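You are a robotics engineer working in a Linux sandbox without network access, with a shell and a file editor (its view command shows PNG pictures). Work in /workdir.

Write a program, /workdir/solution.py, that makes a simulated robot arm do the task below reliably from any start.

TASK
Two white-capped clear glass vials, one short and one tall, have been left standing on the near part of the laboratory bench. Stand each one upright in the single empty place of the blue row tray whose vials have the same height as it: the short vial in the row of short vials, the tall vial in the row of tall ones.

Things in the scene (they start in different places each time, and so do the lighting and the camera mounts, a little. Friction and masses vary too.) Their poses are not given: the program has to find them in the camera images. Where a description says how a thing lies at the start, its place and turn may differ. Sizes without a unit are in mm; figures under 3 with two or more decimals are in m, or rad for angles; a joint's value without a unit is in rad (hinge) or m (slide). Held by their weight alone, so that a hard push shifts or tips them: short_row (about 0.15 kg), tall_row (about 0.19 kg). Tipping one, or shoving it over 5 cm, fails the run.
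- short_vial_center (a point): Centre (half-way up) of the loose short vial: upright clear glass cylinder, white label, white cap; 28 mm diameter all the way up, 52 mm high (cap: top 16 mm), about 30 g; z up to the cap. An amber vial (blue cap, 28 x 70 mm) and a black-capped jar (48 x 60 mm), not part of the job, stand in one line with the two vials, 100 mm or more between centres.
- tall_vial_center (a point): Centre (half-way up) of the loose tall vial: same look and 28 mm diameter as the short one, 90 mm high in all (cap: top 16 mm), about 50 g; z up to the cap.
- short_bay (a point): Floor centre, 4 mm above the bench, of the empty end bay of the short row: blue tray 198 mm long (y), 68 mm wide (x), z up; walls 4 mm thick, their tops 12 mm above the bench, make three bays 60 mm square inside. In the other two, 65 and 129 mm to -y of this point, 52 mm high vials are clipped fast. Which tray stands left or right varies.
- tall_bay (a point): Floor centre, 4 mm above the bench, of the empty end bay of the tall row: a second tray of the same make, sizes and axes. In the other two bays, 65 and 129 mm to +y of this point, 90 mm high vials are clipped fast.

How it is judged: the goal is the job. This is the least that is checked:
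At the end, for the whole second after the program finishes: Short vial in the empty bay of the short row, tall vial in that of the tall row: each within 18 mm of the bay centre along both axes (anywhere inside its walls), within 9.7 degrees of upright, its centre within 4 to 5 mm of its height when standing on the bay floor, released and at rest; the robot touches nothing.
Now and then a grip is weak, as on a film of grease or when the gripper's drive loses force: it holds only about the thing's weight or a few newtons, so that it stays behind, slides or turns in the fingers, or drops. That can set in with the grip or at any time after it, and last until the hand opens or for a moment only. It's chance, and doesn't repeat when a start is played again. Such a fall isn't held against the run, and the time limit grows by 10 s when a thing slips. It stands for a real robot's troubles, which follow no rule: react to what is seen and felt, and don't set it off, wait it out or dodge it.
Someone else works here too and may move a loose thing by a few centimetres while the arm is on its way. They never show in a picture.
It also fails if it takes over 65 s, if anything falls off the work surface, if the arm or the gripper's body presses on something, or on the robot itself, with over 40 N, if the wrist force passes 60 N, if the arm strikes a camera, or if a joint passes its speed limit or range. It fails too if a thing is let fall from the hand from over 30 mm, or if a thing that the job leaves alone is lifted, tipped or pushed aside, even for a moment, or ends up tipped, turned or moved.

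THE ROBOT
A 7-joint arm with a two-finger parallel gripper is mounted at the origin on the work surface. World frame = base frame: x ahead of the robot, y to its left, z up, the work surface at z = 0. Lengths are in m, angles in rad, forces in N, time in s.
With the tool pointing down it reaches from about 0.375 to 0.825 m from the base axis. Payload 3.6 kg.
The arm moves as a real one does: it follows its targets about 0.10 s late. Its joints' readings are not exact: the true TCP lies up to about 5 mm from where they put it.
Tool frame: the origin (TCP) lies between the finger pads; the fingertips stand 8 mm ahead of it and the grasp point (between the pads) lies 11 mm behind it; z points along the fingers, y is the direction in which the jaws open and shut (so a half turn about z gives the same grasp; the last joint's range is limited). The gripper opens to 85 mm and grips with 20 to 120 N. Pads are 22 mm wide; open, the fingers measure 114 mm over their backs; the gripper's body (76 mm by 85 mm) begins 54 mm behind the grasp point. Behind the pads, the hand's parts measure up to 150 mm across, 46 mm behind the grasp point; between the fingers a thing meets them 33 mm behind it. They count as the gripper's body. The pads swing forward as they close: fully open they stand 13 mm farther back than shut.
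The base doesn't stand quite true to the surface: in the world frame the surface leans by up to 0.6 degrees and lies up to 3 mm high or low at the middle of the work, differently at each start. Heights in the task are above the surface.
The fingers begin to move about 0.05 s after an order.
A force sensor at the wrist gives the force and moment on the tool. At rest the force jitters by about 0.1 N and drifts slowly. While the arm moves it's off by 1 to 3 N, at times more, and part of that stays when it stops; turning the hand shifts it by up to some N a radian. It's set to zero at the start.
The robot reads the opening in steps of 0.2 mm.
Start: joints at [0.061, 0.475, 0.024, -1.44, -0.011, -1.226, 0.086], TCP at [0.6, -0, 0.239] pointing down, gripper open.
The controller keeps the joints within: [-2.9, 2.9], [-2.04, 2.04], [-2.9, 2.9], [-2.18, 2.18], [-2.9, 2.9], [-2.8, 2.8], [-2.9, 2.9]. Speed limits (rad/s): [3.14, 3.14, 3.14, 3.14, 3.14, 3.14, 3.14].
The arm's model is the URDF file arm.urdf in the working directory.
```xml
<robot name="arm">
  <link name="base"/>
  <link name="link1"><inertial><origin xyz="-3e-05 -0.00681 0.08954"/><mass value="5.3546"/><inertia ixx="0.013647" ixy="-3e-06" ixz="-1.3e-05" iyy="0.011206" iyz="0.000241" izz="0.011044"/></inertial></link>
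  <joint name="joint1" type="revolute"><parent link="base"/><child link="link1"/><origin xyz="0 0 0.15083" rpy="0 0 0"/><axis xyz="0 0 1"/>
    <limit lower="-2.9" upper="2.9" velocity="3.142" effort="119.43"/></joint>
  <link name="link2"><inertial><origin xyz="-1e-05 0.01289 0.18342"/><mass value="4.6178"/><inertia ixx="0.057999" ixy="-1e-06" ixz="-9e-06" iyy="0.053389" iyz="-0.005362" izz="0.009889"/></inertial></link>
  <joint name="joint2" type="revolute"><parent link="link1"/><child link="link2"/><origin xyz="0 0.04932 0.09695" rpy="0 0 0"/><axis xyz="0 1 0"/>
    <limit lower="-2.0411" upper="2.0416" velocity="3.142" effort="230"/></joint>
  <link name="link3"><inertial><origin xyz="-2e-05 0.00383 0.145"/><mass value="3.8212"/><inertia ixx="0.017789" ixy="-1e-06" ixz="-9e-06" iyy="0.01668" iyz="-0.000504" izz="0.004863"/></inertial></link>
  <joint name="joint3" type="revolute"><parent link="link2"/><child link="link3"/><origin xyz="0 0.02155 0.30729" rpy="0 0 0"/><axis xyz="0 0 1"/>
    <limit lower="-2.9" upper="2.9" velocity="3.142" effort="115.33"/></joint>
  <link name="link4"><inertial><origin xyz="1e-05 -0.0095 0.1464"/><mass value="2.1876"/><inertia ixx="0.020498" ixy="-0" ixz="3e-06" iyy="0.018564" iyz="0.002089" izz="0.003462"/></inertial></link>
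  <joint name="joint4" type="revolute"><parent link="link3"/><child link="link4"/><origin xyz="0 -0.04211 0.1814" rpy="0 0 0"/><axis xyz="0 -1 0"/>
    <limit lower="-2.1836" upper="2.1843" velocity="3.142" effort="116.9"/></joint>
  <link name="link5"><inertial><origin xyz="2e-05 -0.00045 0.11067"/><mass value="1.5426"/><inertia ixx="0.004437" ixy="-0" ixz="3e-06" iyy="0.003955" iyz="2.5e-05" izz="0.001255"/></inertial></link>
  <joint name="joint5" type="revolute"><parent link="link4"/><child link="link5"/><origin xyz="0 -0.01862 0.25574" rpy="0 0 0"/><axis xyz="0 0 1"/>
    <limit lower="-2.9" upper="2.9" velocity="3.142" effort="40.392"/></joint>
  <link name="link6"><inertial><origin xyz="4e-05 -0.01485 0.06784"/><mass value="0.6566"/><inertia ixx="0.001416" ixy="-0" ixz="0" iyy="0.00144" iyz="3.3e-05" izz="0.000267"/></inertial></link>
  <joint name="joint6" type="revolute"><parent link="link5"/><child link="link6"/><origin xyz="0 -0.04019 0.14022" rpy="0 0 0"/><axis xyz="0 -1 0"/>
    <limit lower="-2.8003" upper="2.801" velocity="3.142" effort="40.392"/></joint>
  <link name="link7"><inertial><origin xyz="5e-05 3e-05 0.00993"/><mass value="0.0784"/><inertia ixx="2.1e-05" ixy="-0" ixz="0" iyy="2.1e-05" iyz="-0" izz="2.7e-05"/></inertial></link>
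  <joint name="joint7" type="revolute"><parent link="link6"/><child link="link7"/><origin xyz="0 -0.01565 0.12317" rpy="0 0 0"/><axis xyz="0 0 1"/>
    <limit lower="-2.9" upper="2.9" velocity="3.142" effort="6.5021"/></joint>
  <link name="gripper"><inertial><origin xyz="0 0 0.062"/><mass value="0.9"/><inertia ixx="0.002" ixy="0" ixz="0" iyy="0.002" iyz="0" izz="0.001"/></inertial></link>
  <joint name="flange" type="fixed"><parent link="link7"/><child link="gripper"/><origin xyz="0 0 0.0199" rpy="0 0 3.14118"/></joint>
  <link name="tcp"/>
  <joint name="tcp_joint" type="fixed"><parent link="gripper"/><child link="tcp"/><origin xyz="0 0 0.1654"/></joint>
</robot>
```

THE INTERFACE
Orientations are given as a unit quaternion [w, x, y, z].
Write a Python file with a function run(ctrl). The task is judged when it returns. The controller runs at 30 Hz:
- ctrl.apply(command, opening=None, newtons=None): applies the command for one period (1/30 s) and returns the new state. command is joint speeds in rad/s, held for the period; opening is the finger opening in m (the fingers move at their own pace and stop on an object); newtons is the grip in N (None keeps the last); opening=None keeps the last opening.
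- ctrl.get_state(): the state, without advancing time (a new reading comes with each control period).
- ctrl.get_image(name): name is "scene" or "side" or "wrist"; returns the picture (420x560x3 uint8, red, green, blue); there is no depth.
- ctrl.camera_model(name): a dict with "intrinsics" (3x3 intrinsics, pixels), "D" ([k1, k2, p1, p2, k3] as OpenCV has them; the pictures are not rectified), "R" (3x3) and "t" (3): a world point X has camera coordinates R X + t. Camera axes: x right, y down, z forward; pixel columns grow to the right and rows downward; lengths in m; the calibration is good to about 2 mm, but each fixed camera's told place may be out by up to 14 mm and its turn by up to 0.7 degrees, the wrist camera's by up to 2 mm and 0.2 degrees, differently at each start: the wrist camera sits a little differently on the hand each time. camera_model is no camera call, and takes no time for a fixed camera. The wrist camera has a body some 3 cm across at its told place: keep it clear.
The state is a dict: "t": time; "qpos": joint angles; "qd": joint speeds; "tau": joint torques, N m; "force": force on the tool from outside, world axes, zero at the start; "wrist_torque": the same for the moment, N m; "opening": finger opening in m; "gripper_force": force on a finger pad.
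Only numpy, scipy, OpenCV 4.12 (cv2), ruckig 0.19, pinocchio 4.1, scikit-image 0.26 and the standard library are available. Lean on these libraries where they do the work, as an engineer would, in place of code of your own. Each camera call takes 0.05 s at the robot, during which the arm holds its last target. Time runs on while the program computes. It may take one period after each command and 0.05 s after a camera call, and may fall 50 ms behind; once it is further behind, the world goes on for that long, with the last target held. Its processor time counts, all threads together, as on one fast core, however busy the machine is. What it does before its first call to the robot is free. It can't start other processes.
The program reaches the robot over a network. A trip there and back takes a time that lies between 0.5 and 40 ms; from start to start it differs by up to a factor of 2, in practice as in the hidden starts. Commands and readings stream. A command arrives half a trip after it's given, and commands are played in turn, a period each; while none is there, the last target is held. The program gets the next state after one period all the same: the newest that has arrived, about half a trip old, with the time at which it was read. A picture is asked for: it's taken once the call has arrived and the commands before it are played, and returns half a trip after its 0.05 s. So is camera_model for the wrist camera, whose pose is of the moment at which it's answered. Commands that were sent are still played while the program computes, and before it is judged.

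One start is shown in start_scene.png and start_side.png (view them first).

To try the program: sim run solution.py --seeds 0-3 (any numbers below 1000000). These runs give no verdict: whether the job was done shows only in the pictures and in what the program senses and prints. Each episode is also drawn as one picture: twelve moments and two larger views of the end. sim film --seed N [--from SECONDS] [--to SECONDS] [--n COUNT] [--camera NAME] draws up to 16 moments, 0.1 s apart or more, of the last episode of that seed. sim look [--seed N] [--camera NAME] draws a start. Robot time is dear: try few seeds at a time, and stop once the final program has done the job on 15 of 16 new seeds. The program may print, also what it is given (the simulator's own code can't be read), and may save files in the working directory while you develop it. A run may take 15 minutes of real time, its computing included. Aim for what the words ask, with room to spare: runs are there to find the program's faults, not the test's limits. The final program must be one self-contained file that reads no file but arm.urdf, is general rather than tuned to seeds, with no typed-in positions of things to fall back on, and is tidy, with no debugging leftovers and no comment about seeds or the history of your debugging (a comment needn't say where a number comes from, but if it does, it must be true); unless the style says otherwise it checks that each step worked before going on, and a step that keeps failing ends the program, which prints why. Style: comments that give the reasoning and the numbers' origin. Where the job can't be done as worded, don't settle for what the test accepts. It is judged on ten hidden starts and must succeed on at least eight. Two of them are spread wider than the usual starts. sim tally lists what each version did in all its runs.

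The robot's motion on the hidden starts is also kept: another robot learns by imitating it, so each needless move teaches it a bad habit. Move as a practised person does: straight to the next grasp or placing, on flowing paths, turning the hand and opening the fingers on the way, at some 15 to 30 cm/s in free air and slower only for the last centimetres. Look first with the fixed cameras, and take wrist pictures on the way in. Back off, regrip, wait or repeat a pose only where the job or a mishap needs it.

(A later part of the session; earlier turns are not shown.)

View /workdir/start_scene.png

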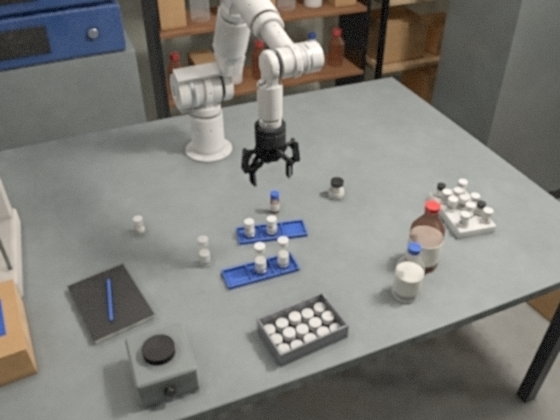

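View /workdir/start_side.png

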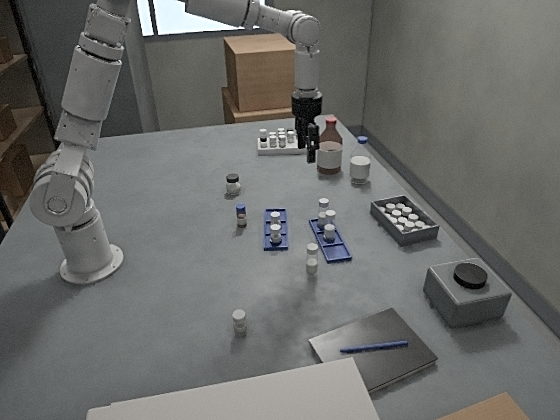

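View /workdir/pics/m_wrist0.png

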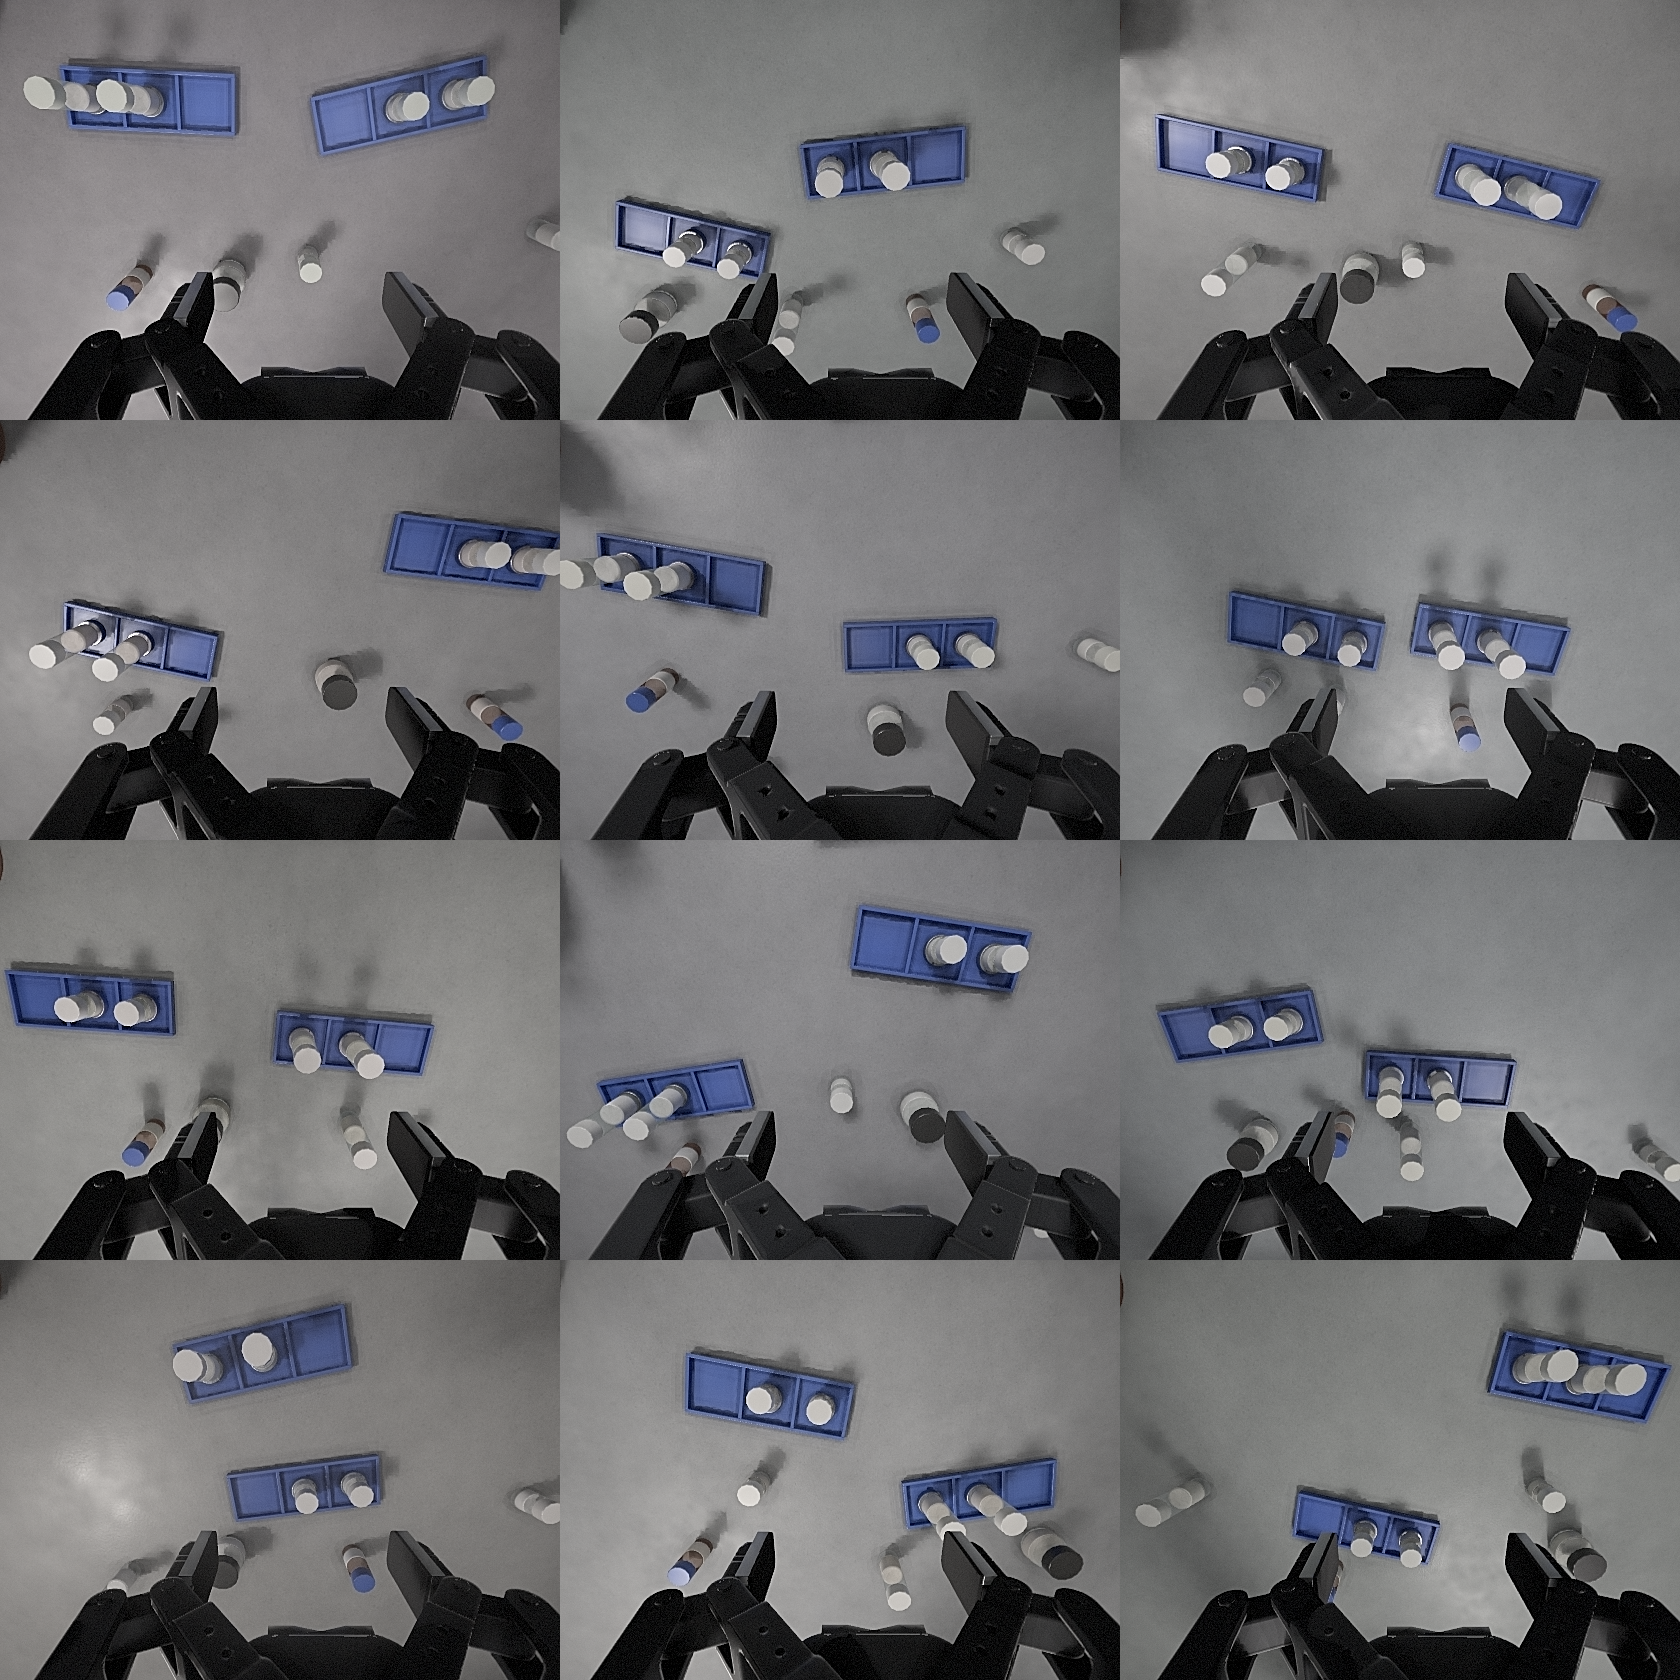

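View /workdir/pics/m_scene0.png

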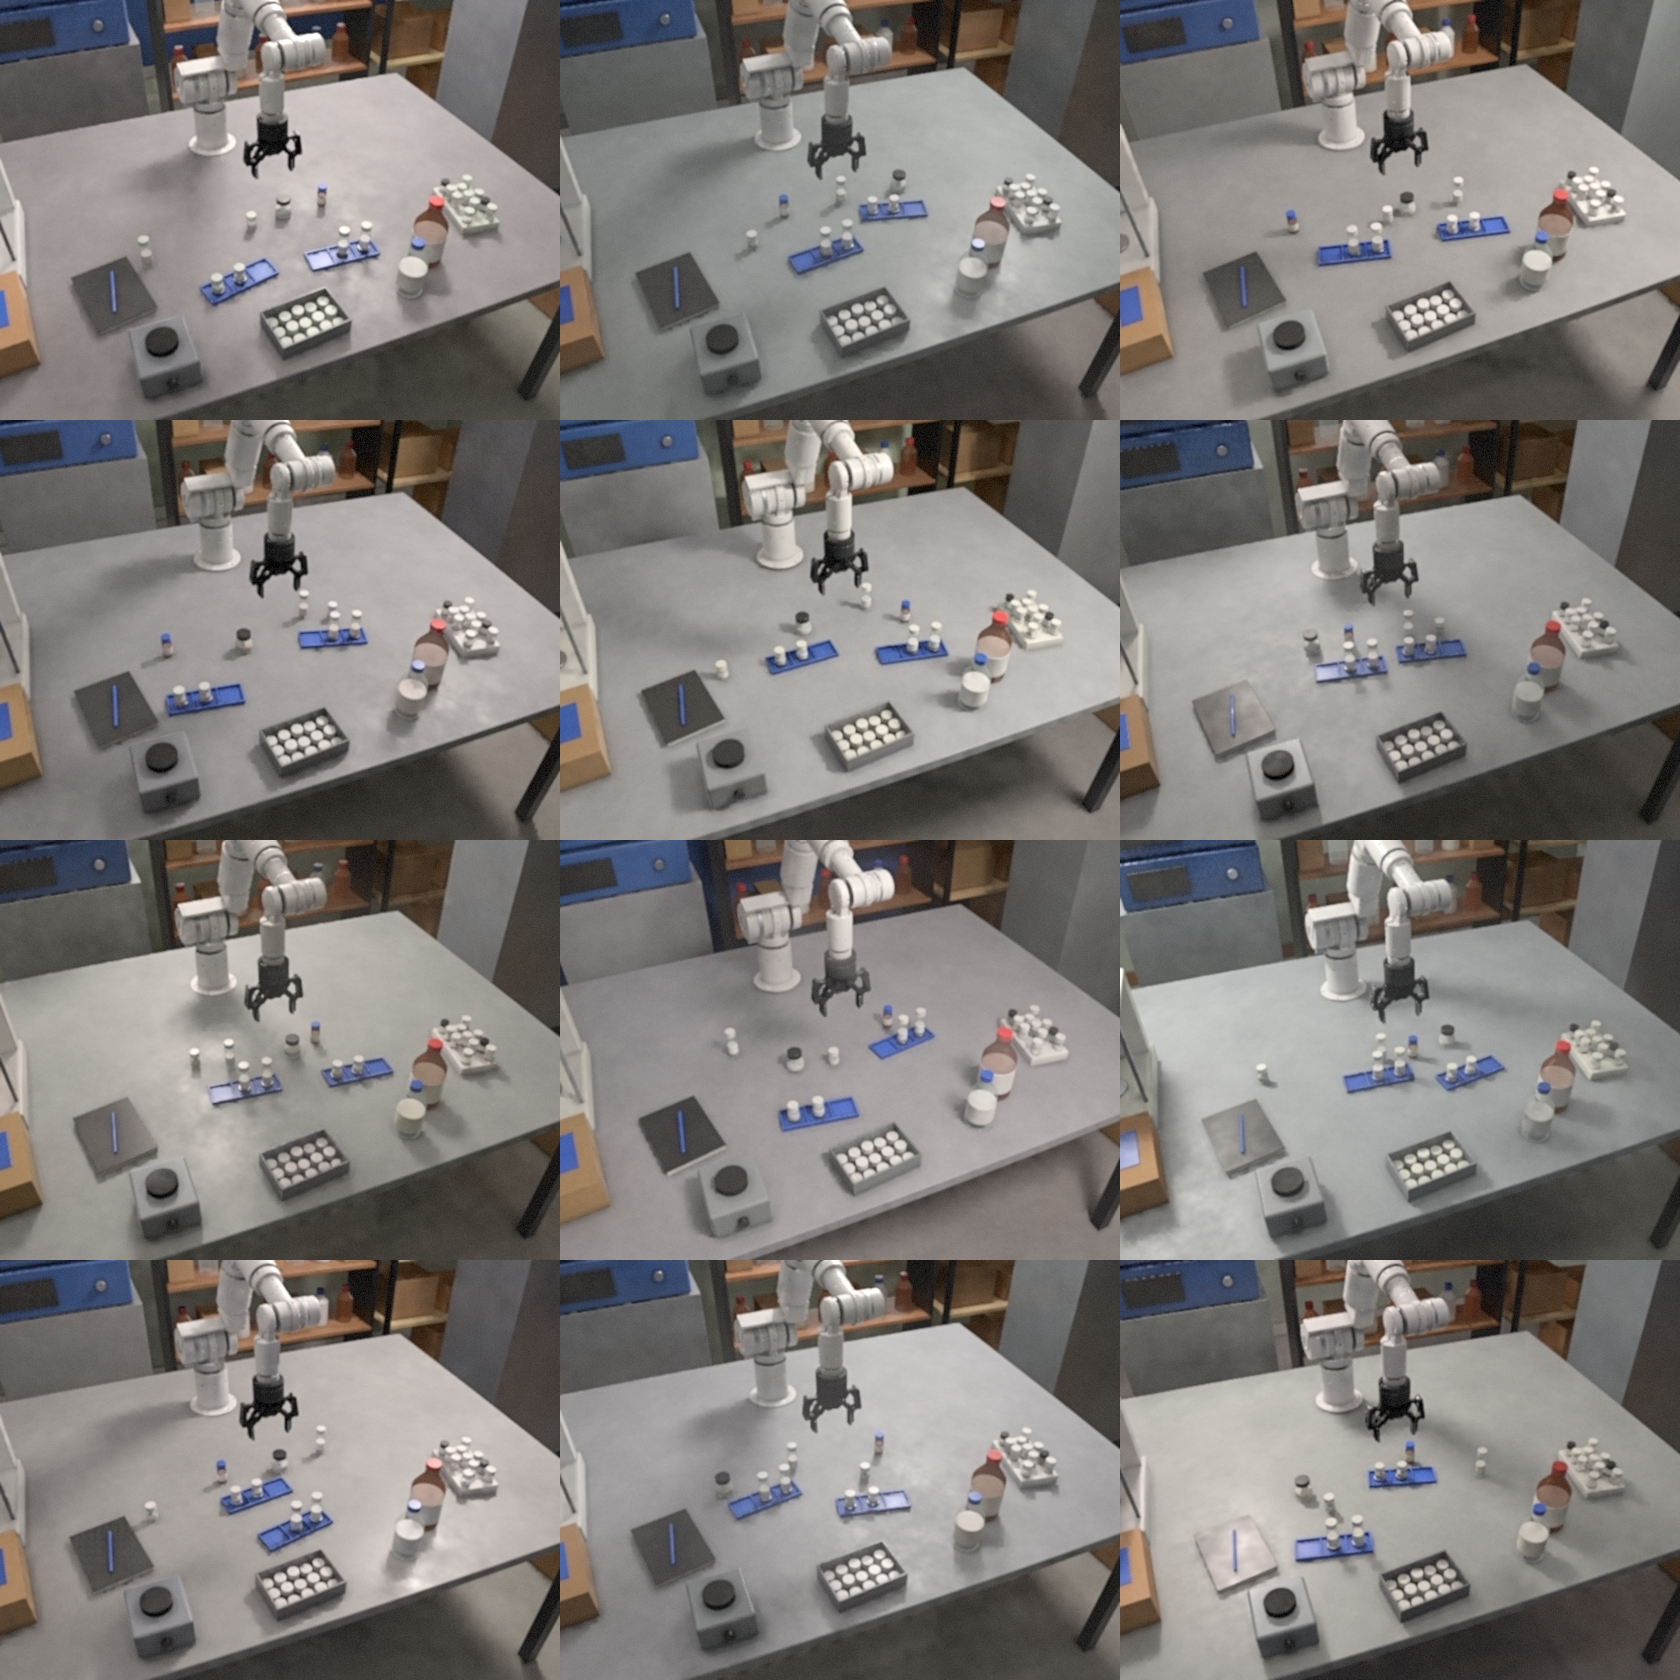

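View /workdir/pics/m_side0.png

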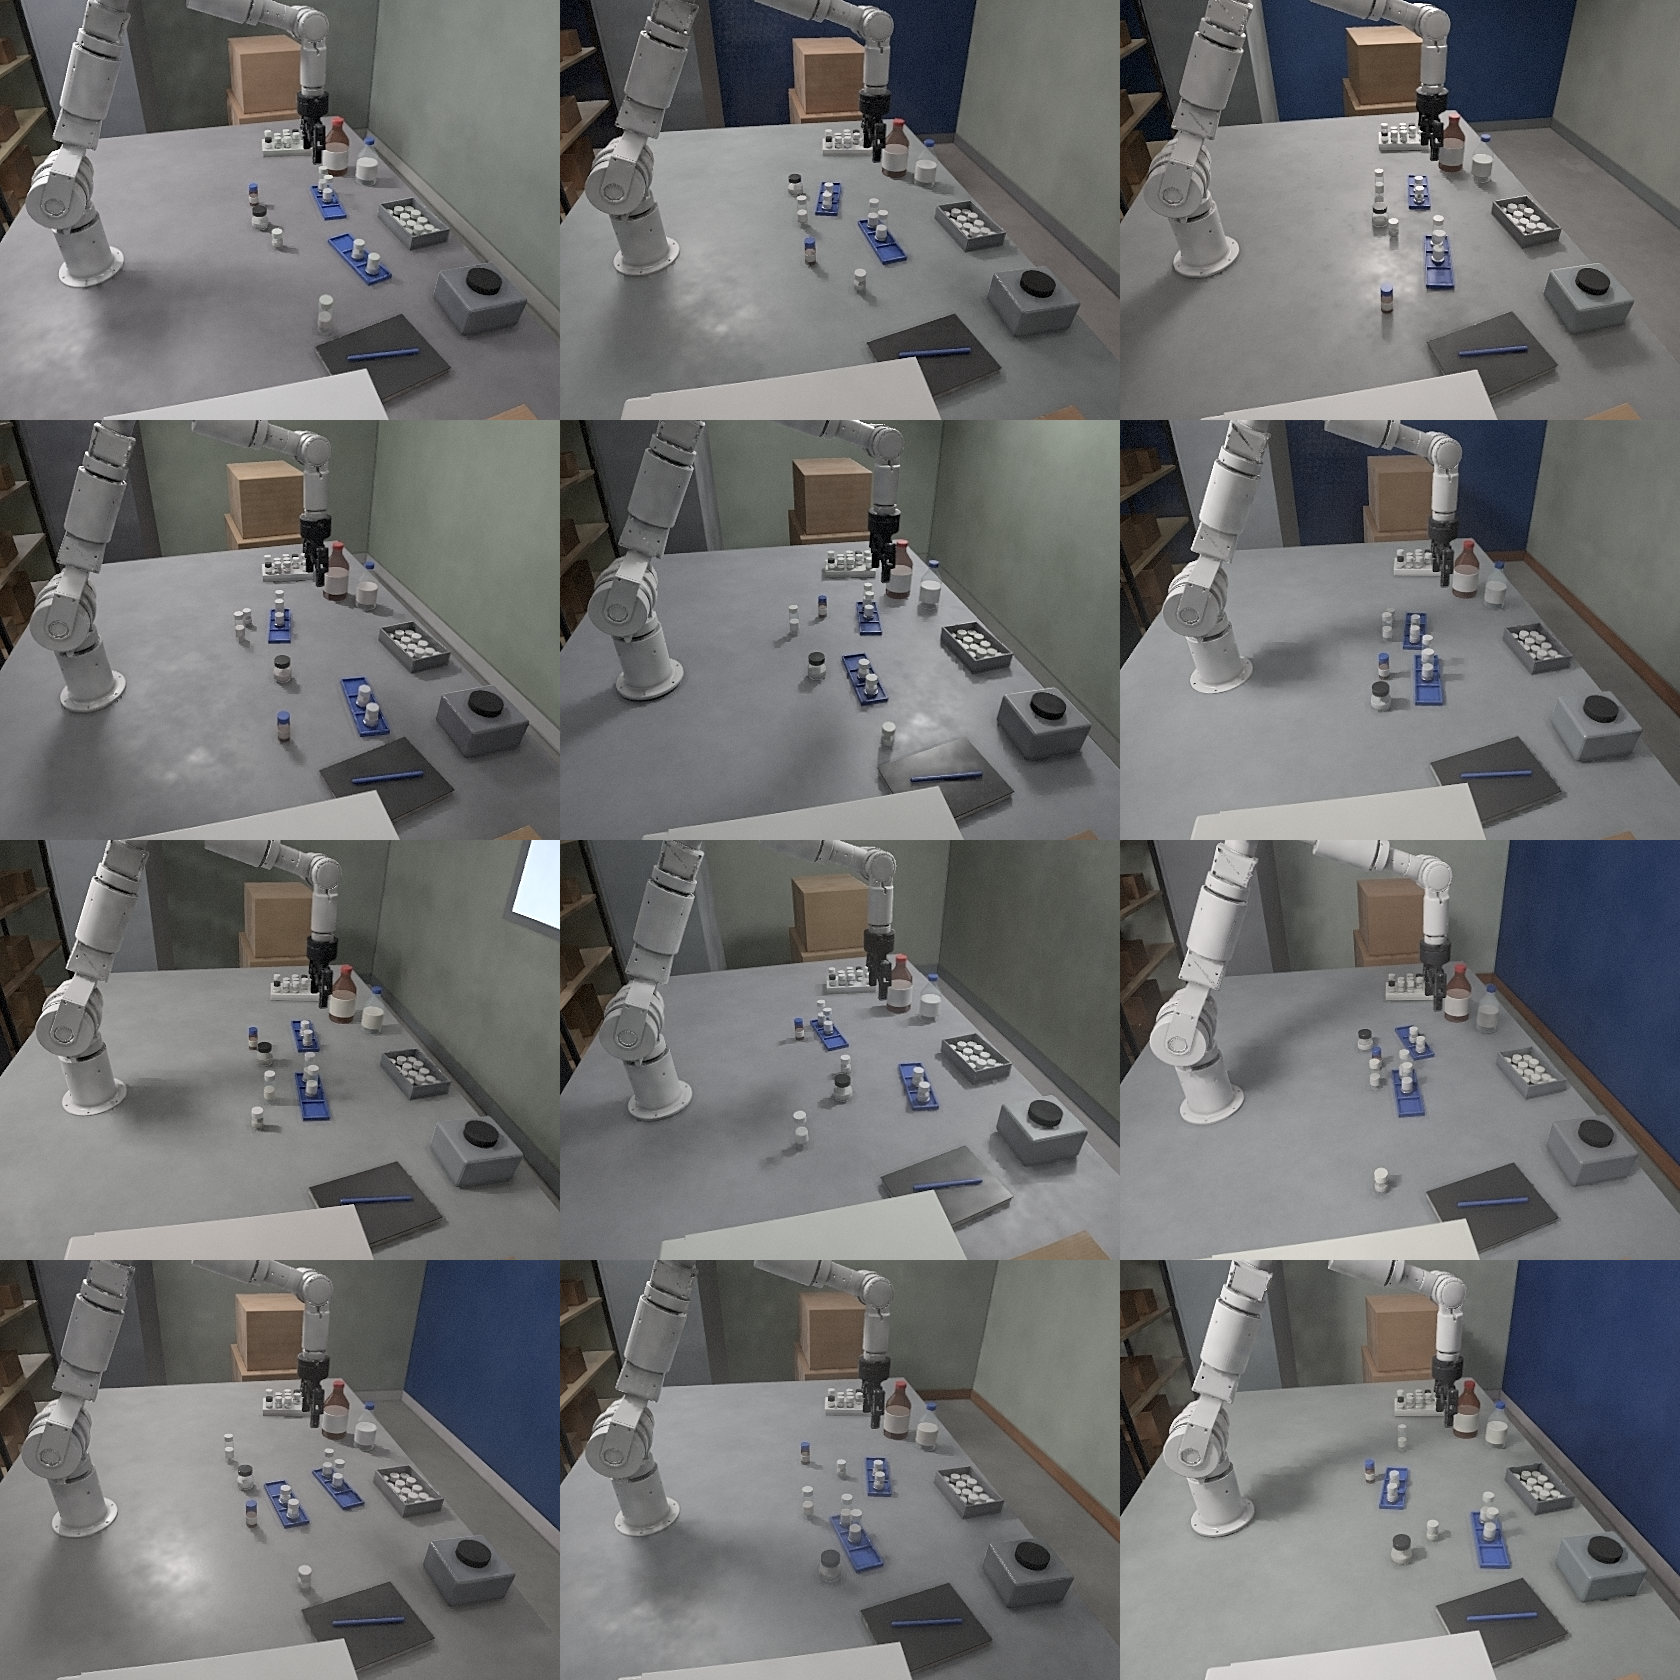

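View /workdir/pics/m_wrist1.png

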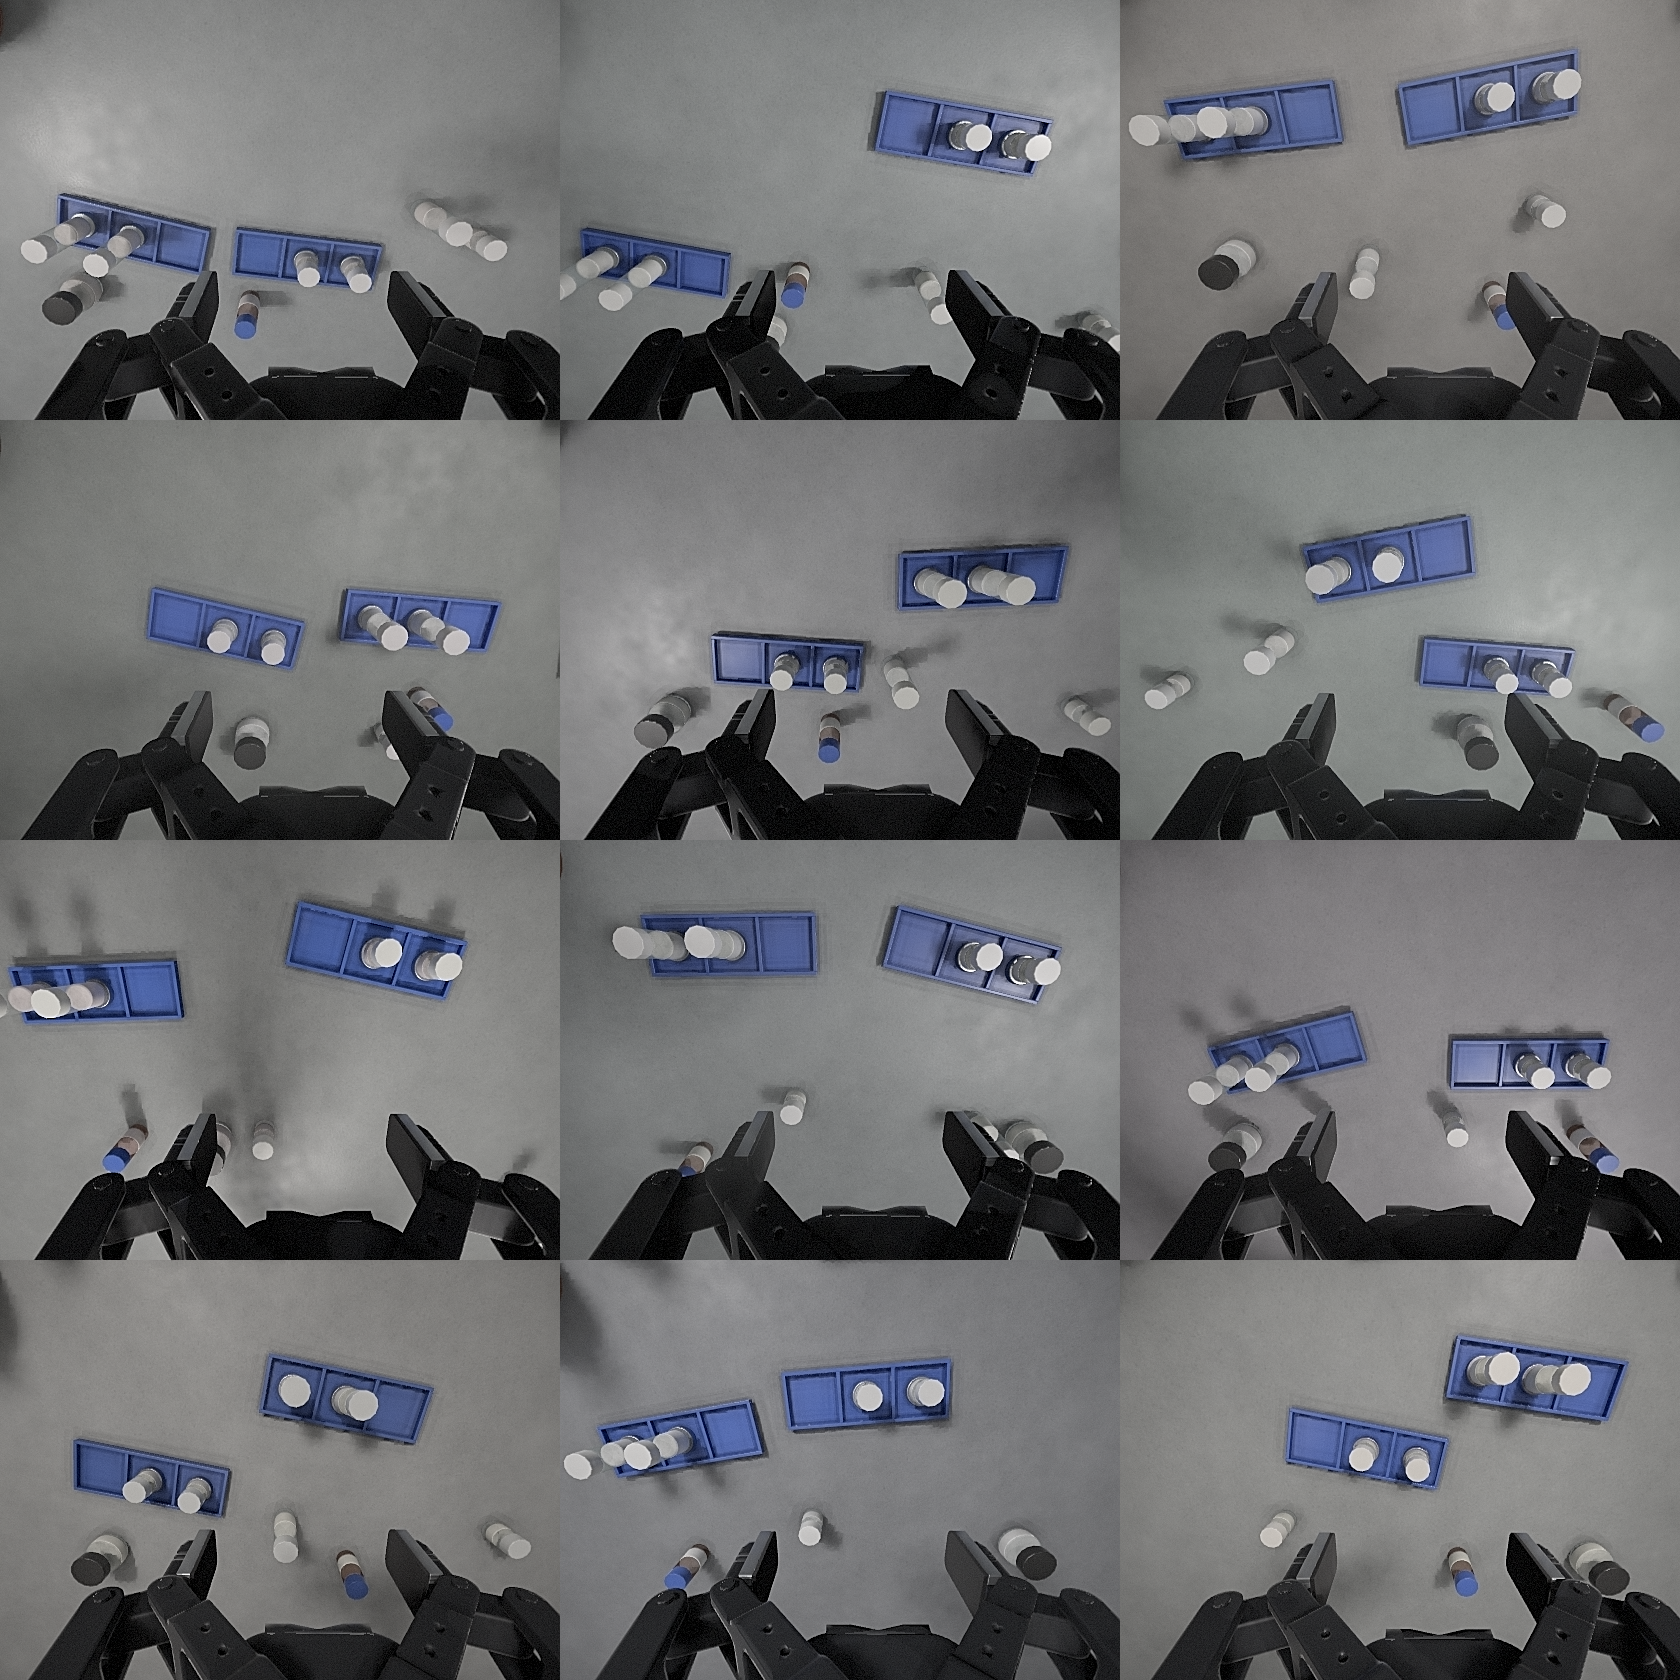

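```bash
cd /workdir; cat > m2.py <<'E'
import pickle,cv2,numpy as np
rows=[]
for i in [5,8,11,3]:
    d=pickle.load(open(f'data/s{i}.pkl','rb'))
    a=d['scene'][0][160:310,110:400,::-1]; b=d['side'][0][160:340,200:400,::-1]
    a=cv2.resize(a,None,fx=3.6,fy=3.6,interpolation=cv2.INTER_CUBIC); b=cv2.resize(b,None,fx=3,fy=3,interpolation=cv2.INTER_CUBIC)
    rows.append(np.hstack([a,b]))
cv2.imwrite('pics/z.png',np.vstack(rows))
import pinocchio as pin
np.set_printoptions(precision=4,suppress=True)
m=pin.buildModelFromUrdf('arm.urdf');D=m.createData();f=m.getFrameId('tcp')
for i in range(8):
    d=pickle.load(open(f'data/s{i}.pkl','rb'))
    pin.framesForwardKinematics(m,D,d['s']['qpos']);T=D.oMf[f]
    c=d['wrist'][1];C=pin.SE3(c['R'],c['t']).inverse()
    X=T.inverse()*C
    print(T.translation,X.translation,pin.rpy.matrixToRpy(X.rotation), [(-d[n][1]['R'].T@d[n][1]['t']) for n in('scene','side')])
print(T.rotation,X.rotation)
E
python m2.py
```

View /workdir/pics/z.png

```text
[0.5977 0.0016 0.2376] [ 0.0801 -0.0107 -0.1346] [-0.3176  0.0002  1.5699] [array([ 1.6538, -0.4012,  0.9953]), array([ 0.3483, -0.9003,  0.6731])]
[0.5985 0.0045 0.2376] [ 0.0801 -0.0108 -0.1346] [-0.3176  0.0001  1.5697] [array([ 1.6395, -0.3885,  1.0507]), array([ 0.3431, -0.9178,  0.6533])]
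[0.5987 0.0036 0.2378] [ 0.0801 -0.0108 -0.1346] [-0.3176  0.0001  1.5697] [array([ 1.6542, -0.3772,  1.0269]), array([ 0.34  , -0.8966,  0.687 ])]
[0.6003 0.0047 0.2389] [ 0.0802 -0.0108 -0.1347] [-0.3175  0.0001  1.5697] [array([ 1.6496, -0.3986,  1.0283]), array([ 0.3215, -0.9105,  0.6721])]
[0.6006 0.0017 0.2389] [ 0.0802 -0.0107 -0.1347] [-0.3175  0.0002  1.5699] [array([ 1.6476, -0.3866,  1.038 ]), array([ 0.3158, -0.8845,  0.6534])]
[0.5998 0.0007 0.2368] [ 0.0802 -0.0107 -0.1346] [-0.3176  0.0002  1.5699] [array([ 1.6606, -0.3592,  1.0338]), array([ 0.3621, -0.9293,  0.6917])]
[0.5998 0.0048 0.2389] [ 0.0802 -0.0107 -0.1347] [-0.3175  0.0002  1.5699] [array([ 1.6502, -0.3835,  1.0356]), array([ 0.3447, -0.9072,  0.6775])]
[0.5989 0.0045 0.2354] [ 0.0801 -0.0109 -0.1346] [-0.3177  0.0001  1.5697] [array([ 1.6266, -0.4014,  1.0096]), array([ 0.3194, -0.9194,  0.6739])]
[[ 1.      0.0049 -0.0062]
 [ 0.0049 -1.      0.0039]
 [-0.0062 -0.0039 -1.    ]] [[ 0.0011 -0.95   -0.3124]
 [ 1.      0.001   0.0005]
 [-0.0001 -0.3124  0.95  ]]
```

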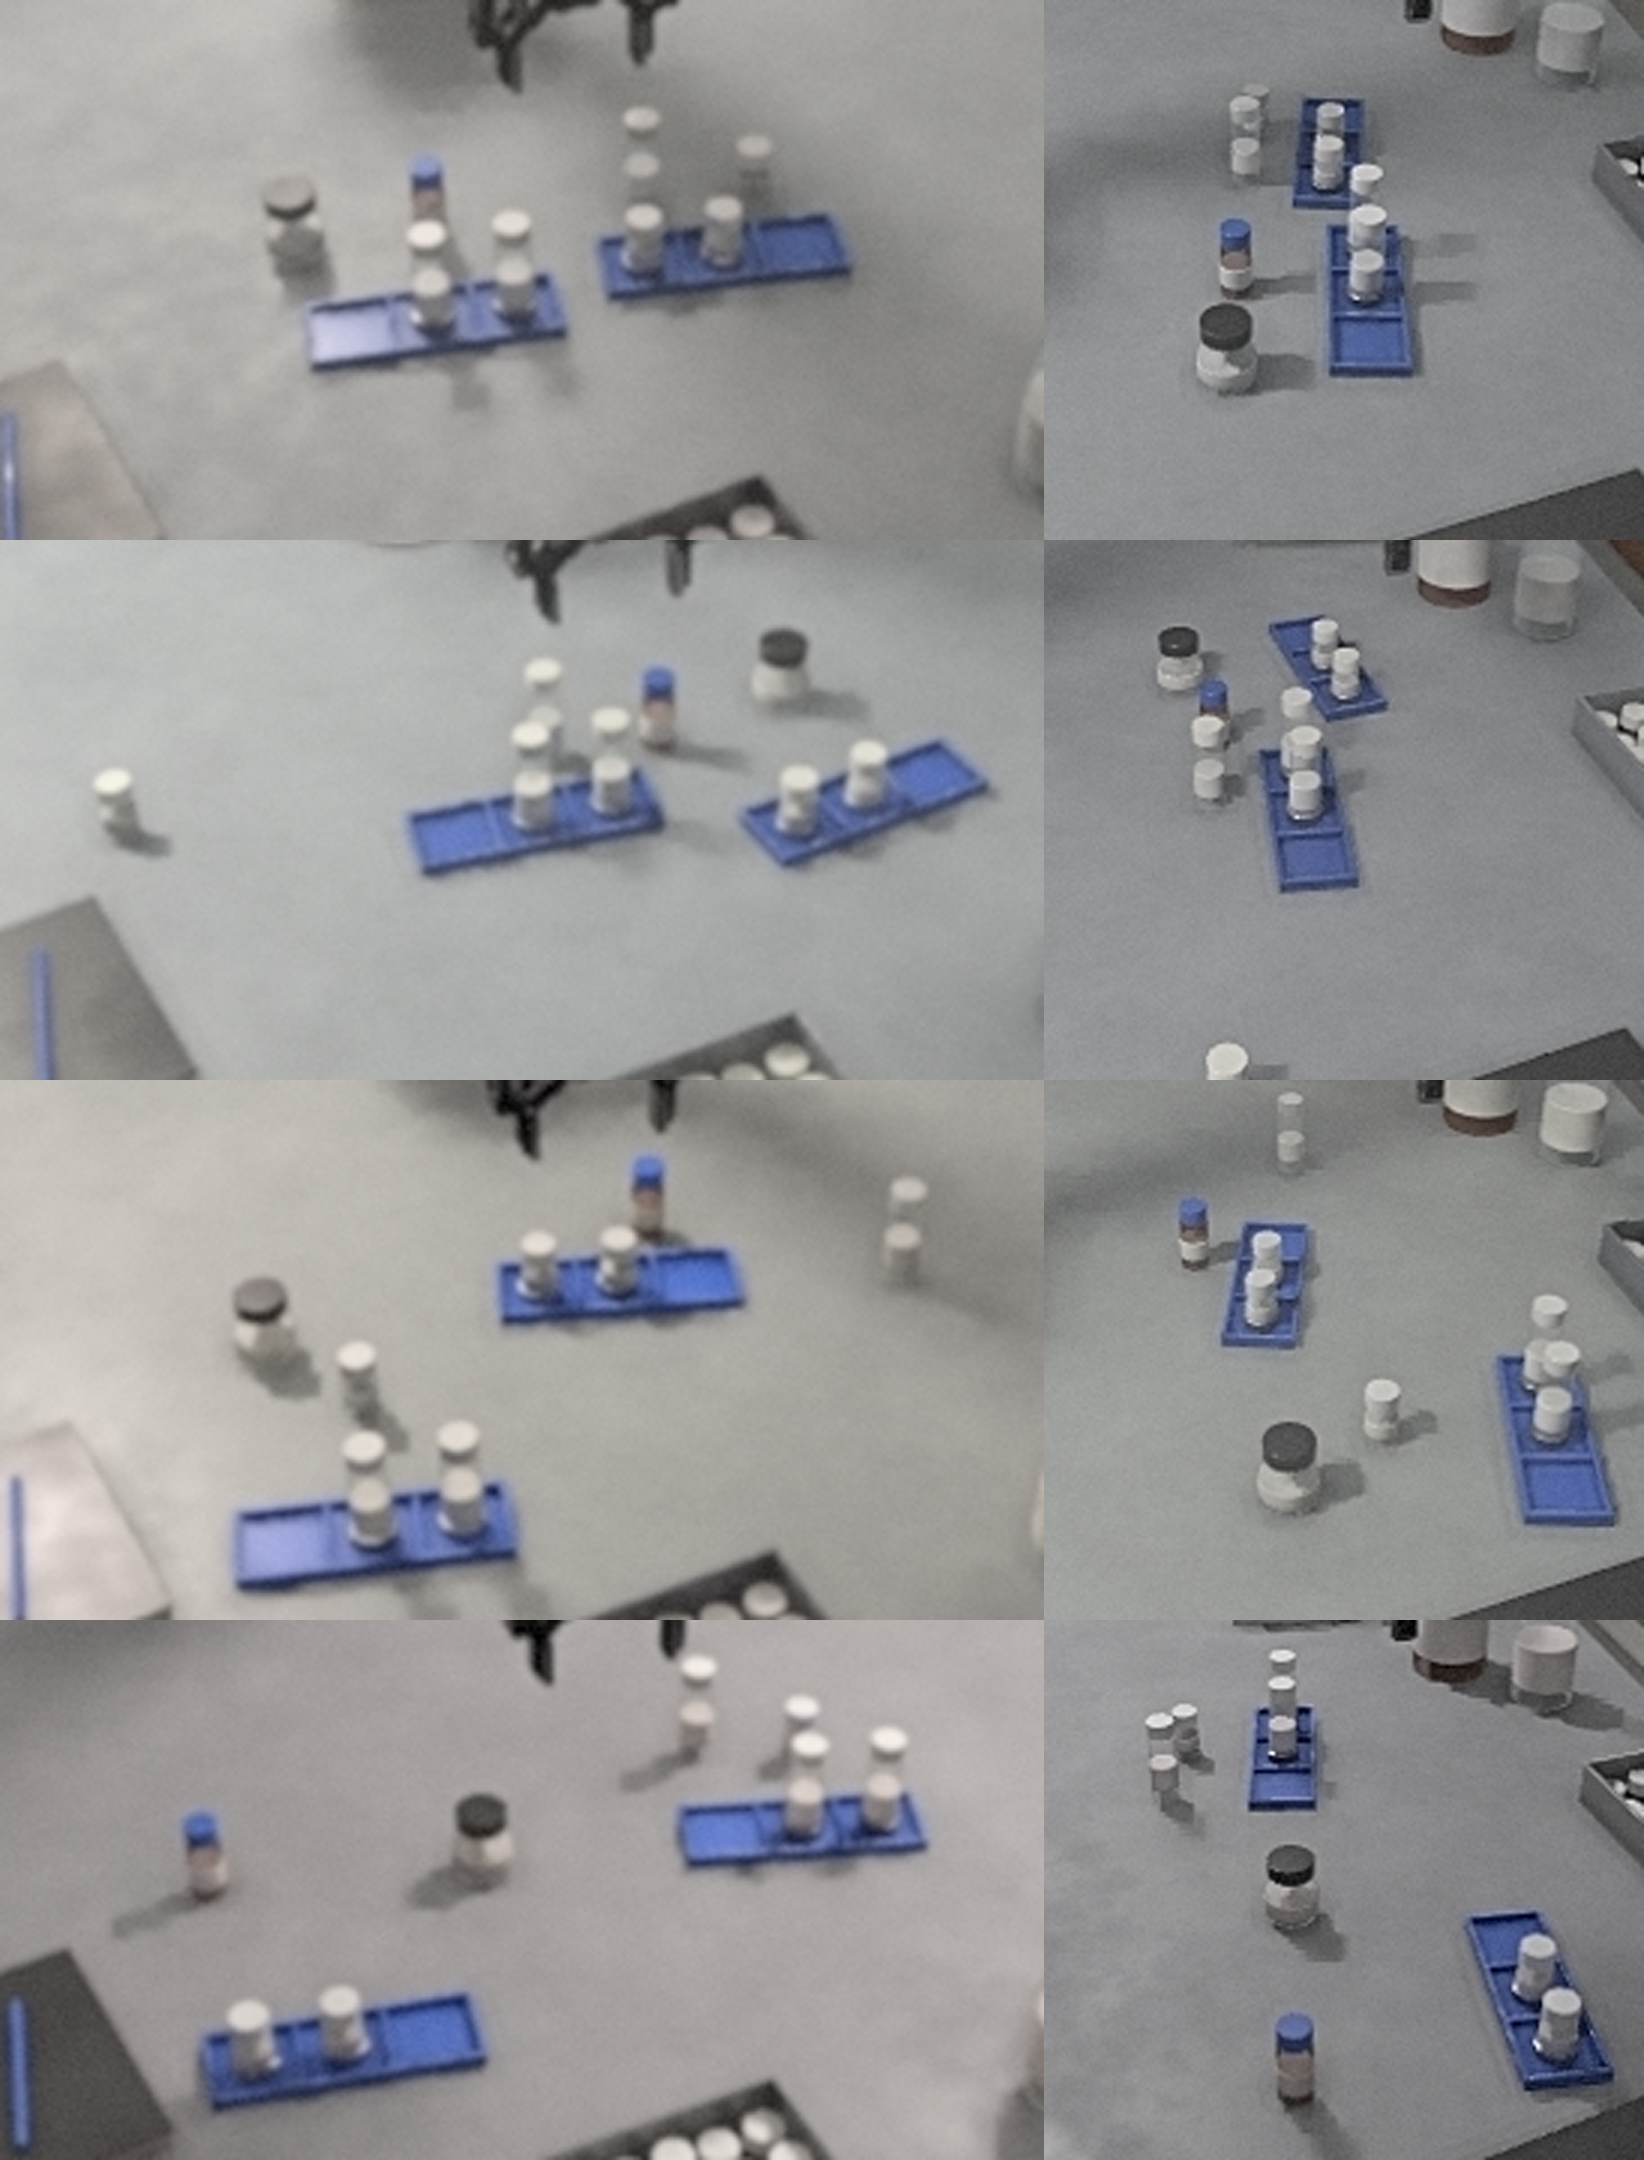

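```bash
cd /workdir; cat > m3.py <<'E'
import pickle,cv2,numpy as np
def bird(im,c,z,x0=0.25,x1=1.0,y0=-0.65,y1=0.65,s=0.002):
    G=np.array([[0,-s,x1],[-s,0,y1],[0,0,z]]);H=c['R']@G;H[:,2]+=c['t']
    m=cv2.initUndistortRectifyMap(c['intrinsics'],c['D'],np.linalg.inv(H),np.eye(3),(int((y1-y0)/s),int((x1-x0)/s)),cv2.CV_32FC1)
    o=cv2.remap(im,*m,cv2.INTER_LINEAR)
    for x in np.arange(.3,1,.1): cv2.putText(o,f'{x:.1f}',(0,int((x1-x)/s)),0,.4,(255,255,0))
    for y in np.arange(-.6,.61,.1): cv2.putText(o,f'|{y:.1f}',(int((y1-y)/s),370),0,.4,(255,255,0))
    return o
rows=[]
for i in [0,4,11,7]:
    d=pickle.load(open(f'data/s{i}.pkl','rb'))
    rows.append(np.hstack([bird(*d[n],0.005) for n in ('scene','side','wrist')]))
cv2.imwrite('pics/z.png',np.vstack(rows)[...,::-1])
E
python m3.py
```

View /workdir/pics/z.png

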